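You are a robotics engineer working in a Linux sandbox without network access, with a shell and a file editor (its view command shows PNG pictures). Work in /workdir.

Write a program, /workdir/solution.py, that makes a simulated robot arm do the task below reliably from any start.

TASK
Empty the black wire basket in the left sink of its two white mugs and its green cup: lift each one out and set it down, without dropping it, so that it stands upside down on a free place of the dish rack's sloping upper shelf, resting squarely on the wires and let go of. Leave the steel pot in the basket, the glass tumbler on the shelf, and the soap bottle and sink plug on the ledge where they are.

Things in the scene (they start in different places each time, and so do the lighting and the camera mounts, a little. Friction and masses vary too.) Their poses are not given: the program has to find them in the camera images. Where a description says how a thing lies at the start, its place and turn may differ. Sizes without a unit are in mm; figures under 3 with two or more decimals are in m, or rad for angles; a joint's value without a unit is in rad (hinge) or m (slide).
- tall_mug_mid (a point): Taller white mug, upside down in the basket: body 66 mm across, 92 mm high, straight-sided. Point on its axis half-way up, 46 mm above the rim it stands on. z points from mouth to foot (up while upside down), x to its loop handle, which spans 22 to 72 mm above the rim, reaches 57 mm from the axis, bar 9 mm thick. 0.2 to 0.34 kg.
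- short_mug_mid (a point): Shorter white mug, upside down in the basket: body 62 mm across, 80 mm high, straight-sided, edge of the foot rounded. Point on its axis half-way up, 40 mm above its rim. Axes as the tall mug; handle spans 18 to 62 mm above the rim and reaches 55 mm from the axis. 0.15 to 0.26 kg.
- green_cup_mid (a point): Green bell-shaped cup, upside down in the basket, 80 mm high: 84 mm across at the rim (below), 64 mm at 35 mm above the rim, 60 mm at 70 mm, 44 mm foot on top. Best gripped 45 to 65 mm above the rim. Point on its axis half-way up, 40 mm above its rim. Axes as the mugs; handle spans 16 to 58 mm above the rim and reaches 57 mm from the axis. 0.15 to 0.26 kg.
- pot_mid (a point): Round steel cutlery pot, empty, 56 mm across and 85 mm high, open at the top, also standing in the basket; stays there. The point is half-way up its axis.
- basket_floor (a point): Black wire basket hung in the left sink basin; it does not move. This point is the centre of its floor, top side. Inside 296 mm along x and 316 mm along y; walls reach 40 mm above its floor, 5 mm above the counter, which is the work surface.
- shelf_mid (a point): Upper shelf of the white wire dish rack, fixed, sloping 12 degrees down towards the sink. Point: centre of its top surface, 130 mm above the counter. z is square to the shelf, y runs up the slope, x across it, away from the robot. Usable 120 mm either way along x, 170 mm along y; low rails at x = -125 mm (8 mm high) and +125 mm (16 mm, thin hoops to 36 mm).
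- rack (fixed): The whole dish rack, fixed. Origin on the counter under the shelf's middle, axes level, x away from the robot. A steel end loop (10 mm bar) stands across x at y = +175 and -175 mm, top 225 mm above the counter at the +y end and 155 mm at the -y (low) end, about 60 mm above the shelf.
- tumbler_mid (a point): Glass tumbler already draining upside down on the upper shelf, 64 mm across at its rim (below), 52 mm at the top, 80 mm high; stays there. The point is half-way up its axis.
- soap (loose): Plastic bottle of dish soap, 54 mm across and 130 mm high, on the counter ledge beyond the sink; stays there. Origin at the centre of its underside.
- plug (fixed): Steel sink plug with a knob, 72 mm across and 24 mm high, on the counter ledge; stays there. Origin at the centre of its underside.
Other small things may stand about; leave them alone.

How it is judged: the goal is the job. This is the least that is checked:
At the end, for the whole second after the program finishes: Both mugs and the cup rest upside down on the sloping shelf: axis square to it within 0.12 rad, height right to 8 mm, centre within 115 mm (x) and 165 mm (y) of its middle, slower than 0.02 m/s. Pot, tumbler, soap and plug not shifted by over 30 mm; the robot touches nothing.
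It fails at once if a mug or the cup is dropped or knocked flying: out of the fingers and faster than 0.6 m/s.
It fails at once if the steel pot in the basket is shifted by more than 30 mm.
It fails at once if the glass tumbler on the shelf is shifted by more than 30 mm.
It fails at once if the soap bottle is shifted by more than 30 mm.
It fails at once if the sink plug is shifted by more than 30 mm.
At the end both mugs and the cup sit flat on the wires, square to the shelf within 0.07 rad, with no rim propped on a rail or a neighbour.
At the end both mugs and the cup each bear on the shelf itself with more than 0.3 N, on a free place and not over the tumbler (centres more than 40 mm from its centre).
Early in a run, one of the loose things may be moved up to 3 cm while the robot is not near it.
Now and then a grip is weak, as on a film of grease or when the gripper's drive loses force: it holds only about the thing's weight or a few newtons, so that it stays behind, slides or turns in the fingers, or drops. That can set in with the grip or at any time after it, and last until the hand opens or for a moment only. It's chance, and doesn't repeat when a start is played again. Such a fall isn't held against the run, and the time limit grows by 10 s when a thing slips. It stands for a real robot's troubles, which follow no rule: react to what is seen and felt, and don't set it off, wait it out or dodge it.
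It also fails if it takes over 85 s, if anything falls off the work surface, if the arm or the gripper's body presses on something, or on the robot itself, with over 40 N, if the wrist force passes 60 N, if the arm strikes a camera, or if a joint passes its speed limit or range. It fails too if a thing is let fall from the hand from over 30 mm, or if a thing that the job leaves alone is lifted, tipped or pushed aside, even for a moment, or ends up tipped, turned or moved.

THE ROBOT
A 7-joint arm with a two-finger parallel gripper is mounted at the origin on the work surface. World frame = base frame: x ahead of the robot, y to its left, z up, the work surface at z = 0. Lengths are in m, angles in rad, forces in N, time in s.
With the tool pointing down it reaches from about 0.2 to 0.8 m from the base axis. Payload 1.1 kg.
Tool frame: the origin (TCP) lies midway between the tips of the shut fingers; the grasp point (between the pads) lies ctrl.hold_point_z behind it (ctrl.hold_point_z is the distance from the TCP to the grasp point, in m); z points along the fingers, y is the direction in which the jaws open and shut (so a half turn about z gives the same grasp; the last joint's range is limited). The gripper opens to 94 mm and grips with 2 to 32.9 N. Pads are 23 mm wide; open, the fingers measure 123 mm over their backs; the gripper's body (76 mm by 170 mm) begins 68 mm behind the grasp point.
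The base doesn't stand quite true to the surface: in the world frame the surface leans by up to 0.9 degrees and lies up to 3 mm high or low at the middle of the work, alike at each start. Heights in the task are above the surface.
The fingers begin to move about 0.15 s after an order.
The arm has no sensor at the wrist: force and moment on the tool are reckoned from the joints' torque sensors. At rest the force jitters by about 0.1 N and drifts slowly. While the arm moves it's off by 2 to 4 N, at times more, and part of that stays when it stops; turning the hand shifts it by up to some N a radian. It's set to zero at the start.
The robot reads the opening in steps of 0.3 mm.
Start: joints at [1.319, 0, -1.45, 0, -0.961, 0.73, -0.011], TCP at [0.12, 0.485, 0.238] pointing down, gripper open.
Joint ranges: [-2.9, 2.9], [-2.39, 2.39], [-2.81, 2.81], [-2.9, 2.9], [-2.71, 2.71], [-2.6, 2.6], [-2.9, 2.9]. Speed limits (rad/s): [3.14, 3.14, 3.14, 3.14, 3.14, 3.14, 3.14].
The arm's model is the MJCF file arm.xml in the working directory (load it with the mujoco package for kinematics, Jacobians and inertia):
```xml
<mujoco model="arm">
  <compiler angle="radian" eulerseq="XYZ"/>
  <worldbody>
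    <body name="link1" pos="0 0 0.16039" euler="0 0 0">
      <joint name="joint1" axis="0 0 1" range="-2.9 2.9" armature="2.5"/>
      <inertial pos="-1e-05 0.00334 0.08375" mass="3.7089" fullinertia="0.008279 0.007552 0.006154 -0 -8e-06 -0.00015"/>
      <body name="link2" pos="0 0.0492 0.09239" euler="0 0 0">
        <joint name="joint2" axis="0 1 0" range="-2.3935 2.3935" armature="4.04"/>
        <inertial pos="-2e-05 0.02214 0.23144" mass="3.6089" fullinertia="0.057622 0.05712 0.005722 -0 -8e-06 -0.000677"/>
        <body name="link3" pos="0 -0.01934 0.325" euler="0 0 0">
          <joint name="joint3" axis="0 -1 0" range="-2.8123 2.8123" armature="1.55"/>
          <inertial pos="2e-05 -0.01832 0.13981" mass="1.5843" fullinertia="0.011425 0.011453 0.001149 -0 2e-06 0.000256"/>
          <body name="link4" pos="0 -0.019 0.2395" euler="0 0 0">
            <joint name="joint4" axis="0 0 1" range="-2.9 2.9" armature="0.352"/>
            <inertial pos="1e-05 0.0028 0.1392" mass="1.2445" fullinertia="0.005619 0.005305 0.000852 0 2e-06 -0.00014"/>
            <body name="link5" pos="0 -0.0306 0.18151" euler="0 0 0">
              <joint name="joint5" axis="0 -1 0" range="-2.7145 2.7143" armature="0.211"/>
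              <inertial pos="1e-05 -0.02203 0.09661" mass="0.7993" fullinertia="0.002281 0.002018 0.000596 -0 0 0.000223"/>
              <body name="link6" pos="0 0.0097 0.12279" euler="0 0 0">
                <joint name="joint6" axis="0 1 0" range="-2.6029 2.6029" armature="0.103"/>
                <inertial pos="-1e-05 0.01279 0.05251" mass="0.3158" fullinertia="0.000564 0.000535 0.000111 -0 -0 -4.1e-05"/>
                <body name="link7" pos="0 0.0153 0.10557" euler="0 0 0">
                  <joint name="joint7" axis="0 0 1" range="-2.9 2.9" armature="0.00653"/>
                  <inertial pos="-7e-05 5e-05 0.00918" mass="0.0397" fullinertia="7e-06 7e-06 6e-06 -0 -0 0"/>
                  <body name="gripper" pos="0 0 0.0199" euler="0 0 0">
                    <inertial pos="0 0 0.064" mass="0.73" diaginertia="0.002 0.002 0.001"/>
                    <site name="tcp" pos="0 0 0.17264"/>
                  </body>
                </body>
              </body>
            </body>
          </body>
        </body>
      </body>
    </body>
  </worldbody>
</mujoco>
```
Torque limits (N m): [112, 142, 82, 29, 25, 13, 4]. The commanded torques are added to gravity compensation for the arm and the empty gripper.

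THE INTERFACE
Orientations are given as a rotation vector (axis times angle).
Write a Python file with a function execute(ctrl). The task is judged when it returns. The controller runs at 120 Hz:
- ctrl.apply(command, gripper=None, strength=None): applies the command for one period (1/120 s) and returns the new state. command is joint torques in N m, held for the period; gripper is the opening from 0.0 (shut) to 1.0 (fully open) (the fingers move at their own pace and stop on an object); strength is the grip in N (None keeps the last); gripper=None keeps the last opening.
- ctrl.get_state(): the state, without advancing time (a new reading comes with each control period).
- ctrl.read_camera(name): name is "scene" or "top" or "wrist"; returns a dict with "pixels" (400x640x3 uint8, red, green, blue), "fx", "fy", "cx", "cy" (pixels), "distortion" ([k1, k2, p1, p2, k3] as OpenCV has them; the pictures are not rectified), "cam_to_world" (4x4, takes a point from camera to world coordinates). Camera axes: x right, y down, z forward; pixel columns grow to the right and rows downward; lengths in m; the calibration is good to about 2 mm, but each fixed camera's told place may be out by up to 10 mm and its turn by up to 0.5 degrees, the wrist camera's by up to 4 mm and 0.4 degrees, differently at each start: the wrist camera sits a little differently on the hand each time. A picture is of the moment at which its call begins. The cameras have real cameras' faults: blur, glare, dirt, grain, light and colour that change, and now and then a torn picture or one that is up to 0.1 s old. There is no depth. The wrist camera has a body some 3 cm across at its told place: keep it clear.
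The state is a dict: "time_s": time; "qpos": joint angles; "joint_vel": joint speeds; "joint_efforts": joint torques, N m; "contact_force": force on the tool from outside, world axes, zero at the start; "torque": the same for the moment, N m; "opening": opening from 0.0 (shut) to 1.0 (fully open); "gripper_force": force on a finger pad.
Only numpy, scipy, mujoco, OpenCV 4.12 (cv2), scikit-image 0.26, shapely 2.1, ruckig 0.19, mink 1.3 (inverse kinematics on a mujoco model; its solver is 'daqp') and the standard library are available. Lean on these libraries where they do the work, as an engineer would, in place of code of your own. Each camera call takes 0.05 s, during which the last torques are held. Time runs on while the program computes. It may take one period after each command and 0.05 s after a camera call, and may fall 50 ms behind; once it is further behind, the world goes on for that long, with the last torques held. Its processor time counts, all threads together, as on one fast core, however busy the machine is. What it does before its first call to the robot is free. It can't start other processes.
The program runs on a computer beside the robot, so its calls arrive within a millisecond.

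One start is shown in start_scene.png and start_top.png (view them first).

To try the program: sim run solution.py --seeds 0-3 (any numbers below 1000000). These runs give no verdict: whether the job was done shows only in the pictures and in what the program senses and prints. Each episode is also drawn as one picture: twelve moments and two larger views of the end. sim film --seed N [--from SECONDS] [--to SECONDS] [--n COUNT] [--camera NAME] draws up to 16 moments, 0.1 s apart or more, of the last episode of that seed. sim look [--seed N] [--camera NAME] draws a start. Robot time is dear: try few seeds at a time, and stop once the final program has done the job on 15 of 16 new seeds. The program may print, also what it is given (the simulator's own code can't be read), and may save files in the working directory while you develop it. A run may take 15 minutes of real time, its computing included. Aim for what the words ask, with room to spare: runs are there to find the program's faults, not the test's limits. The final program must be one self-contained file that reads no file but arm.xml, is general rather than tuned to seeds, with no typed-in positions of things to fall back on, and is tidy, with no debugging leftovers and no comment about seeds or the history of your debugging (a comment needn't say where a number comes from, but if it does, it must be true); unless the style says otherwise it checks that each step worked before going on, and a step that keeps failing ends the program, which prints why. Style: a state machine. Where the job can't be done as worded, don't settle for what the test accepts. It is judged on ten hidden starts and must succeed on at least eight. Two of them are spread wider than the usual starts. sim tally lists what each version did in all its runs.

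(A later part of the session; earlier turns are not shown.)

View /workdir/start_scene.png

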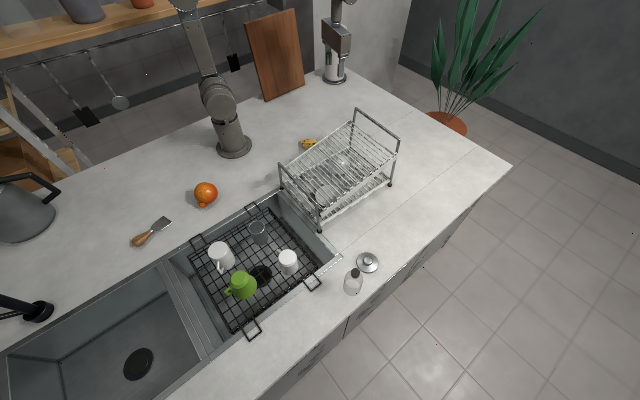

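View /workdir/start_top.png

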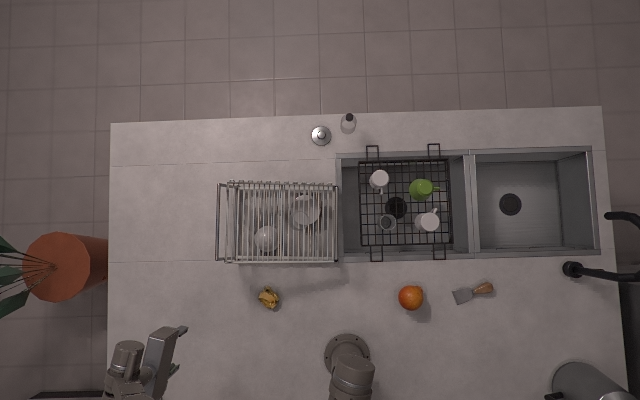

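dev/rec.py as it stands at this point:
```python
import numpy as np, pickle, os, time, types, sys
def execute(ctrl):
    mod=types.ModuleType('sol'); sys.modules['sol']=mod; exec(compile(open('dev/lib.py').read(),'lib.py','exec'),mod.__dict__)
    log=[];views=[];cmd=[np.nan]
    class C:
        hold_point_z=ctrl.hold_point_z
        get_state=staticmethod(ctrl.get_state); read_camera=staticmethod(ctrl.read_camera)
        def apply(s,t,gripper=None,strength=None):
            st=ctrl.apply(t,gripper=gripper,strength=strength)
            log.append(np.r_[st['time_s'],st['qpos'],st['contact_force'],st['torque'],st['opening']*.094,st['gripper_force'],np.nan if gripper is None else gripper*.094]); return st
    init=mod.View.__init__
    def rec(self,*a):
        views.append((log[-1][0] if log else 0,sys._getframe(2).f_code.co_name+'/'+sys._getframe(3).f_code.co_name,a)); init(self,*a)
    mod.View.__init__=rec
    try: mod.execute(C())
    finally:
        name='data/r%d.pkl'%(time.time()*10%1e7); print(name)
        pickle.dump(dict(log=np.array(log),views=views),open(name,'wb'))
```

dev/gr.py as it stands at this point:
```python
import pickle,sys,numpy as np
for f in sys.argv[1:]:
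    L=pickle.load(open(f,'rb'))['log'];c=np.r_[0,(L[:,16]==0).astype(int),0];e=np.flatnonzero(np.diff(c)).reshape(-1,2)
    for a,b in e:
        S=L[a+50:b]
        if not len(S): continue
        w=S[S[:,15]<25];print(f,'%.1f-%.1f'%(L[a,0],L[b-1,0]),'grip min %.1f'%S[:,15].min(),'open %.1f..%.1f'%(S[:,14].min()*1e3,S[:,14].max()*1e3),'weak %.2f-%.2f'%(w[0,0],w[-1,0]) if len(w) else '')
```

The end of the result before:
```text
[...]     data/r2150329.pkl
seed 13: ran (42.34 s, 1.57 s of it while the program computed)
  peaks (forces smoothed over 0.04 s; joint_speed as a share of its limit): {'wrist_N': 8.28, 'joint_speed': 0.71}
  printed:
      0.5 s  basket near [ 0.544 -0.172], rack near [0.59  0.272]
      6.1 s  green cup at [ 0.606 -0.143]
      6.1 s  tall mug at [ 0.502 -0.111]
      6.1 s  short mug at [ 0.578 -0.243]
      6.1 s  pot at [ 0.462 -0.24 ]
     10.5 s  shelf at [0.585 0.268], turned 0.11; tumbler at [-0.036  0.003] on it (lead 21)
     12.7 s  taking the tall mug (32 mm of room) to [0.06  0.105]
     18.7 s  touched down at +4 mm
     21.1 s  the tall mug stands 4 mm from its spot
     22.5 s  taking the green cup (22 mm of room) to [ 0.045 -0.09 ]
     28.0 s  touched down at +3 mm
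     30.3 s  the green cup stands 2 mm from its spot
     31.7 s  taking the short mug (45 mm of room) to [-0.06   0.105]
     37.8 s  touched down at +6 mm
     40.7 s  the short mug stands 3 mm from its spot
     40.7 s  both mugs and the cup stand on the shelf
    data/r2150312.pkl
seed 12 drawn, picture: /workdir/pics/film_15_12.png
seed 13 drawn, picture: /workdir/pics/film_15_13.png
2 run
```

```bash
cd /workdir; sim run dev/rec.py --seeds 14-21 > data/o1.txt; grep -v "s  \(green cup\|tall mug\|short mug\|pot\) at\|drawn\|printed\|basket near" data/o1.txt;  python3 dev/gr.py $(grep -o 'data/r.*pkl' data/o1.txt) | grep weak
```

```text
seed 14: stopped at 65.45 s: the force at the wrist passed 60 N (65.45 s, 2.25 s of it while the program computed)
  peaks (forces smoothed over 0.04 s; joint_speed as a share of its limit): {'wrist_N': 61.84, 'joint_speed': 0.76}
     15.1 s  shelf at [0.543 0.108], turned -0.10; tumbler at [ 0.078 -0.123] on it (lead 3)
     16.6 s  taking the green cup (31 mm of room) to [-0.045  0.09 ]
     22.9 s  touched down at -8 mm
     25.3 s  the green cup stands 27 mm from its spot
     26.7 s  taking the short mug (39 mm of room) to [0.06 0.  ]
     31.7 s  touched down at +29 mm
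     39.2 s  taking the short mug (38 mm of room) to [0.06  0.105]
     45.6 s  touched down at -8 mm
     48.0 s  the short mug stands 19 mm from its spot
     49.6 s  taking the tall mug (13 mm of room) to [-0.045 -0.075]
     55.4 s  touched down at -8 mm
     60.1 s  search [ 0.588 -0.362 -0.035] -0.11
     60.1 s  search [0.491 0.079 0.123] 0.15
     60.1 s  search [0.401 0.085 0.   ] 0.15
     61.6 s  search [ 0.438 -0.268 -0.035] -0.12
     61.6 s  search [ 0.492 -0.012  0.104] 0.18
     61.6 s  search [0.639 0.012 0.   ] 0.18
     63.2 s  search [ 0.606 -0.211 -0.035] -0.08
     63.2 s  search [0.513 0.104 0.129] 0.19
     63.2 s  search [0.635 0.206 0.   ] 0.60
     64.5 s  the tall mug has moved by [-0.032 -0.029]
     64.5 s  taking the tall mug (-105 mm of room) to [-0.045 -0.075]
    data/r2151655.pkl
seed 15: ran (54.0 s, 1.59 s of it while the program computed)
  peaks (forces smoothed over 0.04 s; joint_speed as a share of its limit): {'wrist_N': 26.07, 'joint_speed': 0.71}
     10.6 s  shelf at [0.566 0.248], turned 0.06; tumbler at [-0.03  0.03] on it (lead 14)
     12.7 s  taking the tall mug (32 mm of room) to [0.06  0.105]
     19.3 s  touched down at +4 mm
     21.8 s  the tall mug stands 3 mm from its spot
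     23.1 s  taking the green cup (25 mm of room) to [ 0.045 -0.075]
     28.5 s  touched down at +2 mm
     30.8 s  the green cup stands 2 mm from its spot
     32.3 s  taking the short mug (20 mm of room) to [-0.06 -0.09]
     34.5 s  the fingers met something on the way down
     36.7 s  taking the short mug (18 mm of room) to [-0.06 -0.09]
     38.3 s  the fingers met something on the way down
     40.5 s  taking the short mug (18 mm of room) to [-0.06 -0.09]
     42.2 s  the fingers met something on the way down
     44.5 s  taking the short mug (18 mm of room) to [-0.06 -0.09]
     50.1 s  touched down at +4 mm
     52.4 s  the short mug stands 4 mm from its spot
     52.4 s  both mugs and the cup stand on the shelf
    data/r2151323.pkl
seed 16: ran (45.17 s, 1.52 s of it while the program computed)
  peaks (forces smoothed over 0.04 s; joint_speed as a share of its limit): {'wrist_N': 9.53, 'joint_speed': 0.7}
     10.8 s  shelf at [0.394 0.364], turned 0.06; tumbler at [0.027 0.024] on it (lead 15)
     13.4 s  taking the tall mug (18 mm of room) to [-0.06   0.105]
     20.0 s  touched down at +8 mm
     22.9 s  the tall mug stands 1 mm from its spot
     24.8 s  taking the short mug (23 mm of room) to [ 0.06 -0.09]
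     30.8 s  touched down at +5 mm
     33.1 s  the short mug stands 2 mm from its spot
     34.8 s  taking the green cup (18 mm of room) to [-0.06 -0.09]
     40.4 s  touched down at +5 mm
     43.5 s  the green cup stands 2 mm from its spot
     43.5 s  both mugs and the cup stand on the shelf
    data/r2151196.pkl
seed 17: ran (43.87 s, 1.55 s of it while the program computed)
  peaks (forces smoothed over 0.04 s; joint_speed as a share of its limit): {'wrist_N': 10.4, 'joint_speed': 0.7}
     10.6 s  shelf at [0.465 0.282], turned 0.07; tumbler at [-0.018  0.09 ] on it (lead 15)
     13.0 s  taking the tall mug (25 mm of room) to [0.06  0.015]
     18.8 s  touched down at +5 mm
     22.1 s  the tall mug stands 2 mm from its spot
     23.7 s  taking the green cup (46 mm of room) to [-0.045 -0.06 ]
     29.3 s  touched down at +4 mm
     32.4 s  the green cup stands 0 mm from its spot
     34.0 s  taking the short mug (28 mm of room) to [ 0.06  -0.105]
     39.9 s  touched down at +4 mm
     42.2 s  the short mug stands 0 mm from its spot
     42.2 s  both mugs and the cup stand on the shelf
    data/r2151176.pkl
seed 18: ran (17.62 s, 1.22 s of it while the program computed)
  peaks (forces smoothed over 0.04 s; joint_speed as a share of its limit): {'wrist_N': 1.4, 'joint_speed': 0.71}
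    Stopped: cannot make out the tumbler on the shelf
    data/r2151559.pkl
seed 19: ran (47.85 s, 1.57 s of it while the program computed)
  peaks (forces smoothed over 0.04 s; joint_speed as a share of its limit): {'wrist_N': 12.44, 'joint_speed': 0.71}
     10.6 s  shelf at [0.429 0.307], turned -0.00; tumbler at [ 0.006 -0.093] on it (lead 23)
     12.9 s  taking the tall mug (18 mm of room) to [-0.06   0.105]
     19.2 s  touched down at +7 mm
     21.7 s  the tall mug stands 1 mm from its spot
     23.4 s  taking the green cup (18 mm of room) to [0.045 0.045]
     29.2 s  touched down at +4 mm
     31.6 s  the green cup stands 1 mm from its spot
     33.1 s  taking the short mug (29 mm of room) to [-0.06  0.  ]
     35.5 s  the grip weakened
     38.0 s  taking the short mug (45 mm of room) to [-0.06  0.  ]
     44.0 s  touched down at +6 mm
     46.2 s  the short mug stands 3 mm from its spot
     46.2 s  both mugs and the cup stand on the shelf
    data/r2152091.pkl
seed 20: ran (44.49 s, 1.56 s of it while the program computed)
  peaks (forces smoothed over 0.04 s; joint_speed as a share of its limit): {'wrist_N': 11.47, 'joint_speed': 0.7}
     10.8 s  shelf at [0.405 0.362], turned 0.03; tumbler at [-0.042 -0.036] on it (lead 16)
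     13.1 s  taking the tall mug (18 mm of room) to [-0.06   0.105]
     19.3 s  touched down at +7 mm
     21.7 s  the tall mug stands 3 mm from its spot
     23.6 s  taking the green cup (39 mm of room) to [0.045 0.045]
     29.6 s  touched down at +6 mm
     33.0 s  the green cup stands 0 mm from its spot
     34.6 s  taking the short mug (44 mm of room) to [ 0.06 -0.09]
     40.5 s  touched down at +5 mm
     42.9 s  the short mug stands 2 mm from its spot
     42.9 s  both mugs and the cup stand on the shelf
    data/r2152088.pkl
seed 21: ran (41.83 s, 1.53 s of it while the program computed)
  peaks (forces smoothed over 0.04 s; joint_speed as a share of its limit): {'wrist_N': 7.68, 'joint_speed': 0.71}
     10.3 s  shelf at [0.615 0.288], turned -0.01; tumbler at [ 0.03  -0.069] on it (lead 12)
     12.4 s  taking the green cup (18 mm of room) to [0.045 0.06 ]
     18.5 s  touched down at +3 mm
     20.9 s  the green cup stands 2 mm from its spot
     22.3 s  taking the tall mug (18 mm of room) to [-0.06   0.105]
     28.2 s  touched down at +5 mm
     30.6 s  the tall mug stands 0 mm from its spot
     32.0 s  the pot has moved by [ 0.029 -0.008]
     32.0 s  taking the short mug (19 mm of room) to [-0.06  -0.015]
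     37.9 s  touched down at +5 mm
     40.2 s  the short mug stands 1 mm from its spot
     40.2 s  both mugs and the cup stand on the shelf
    data/r2152176.pkl
8 run
```

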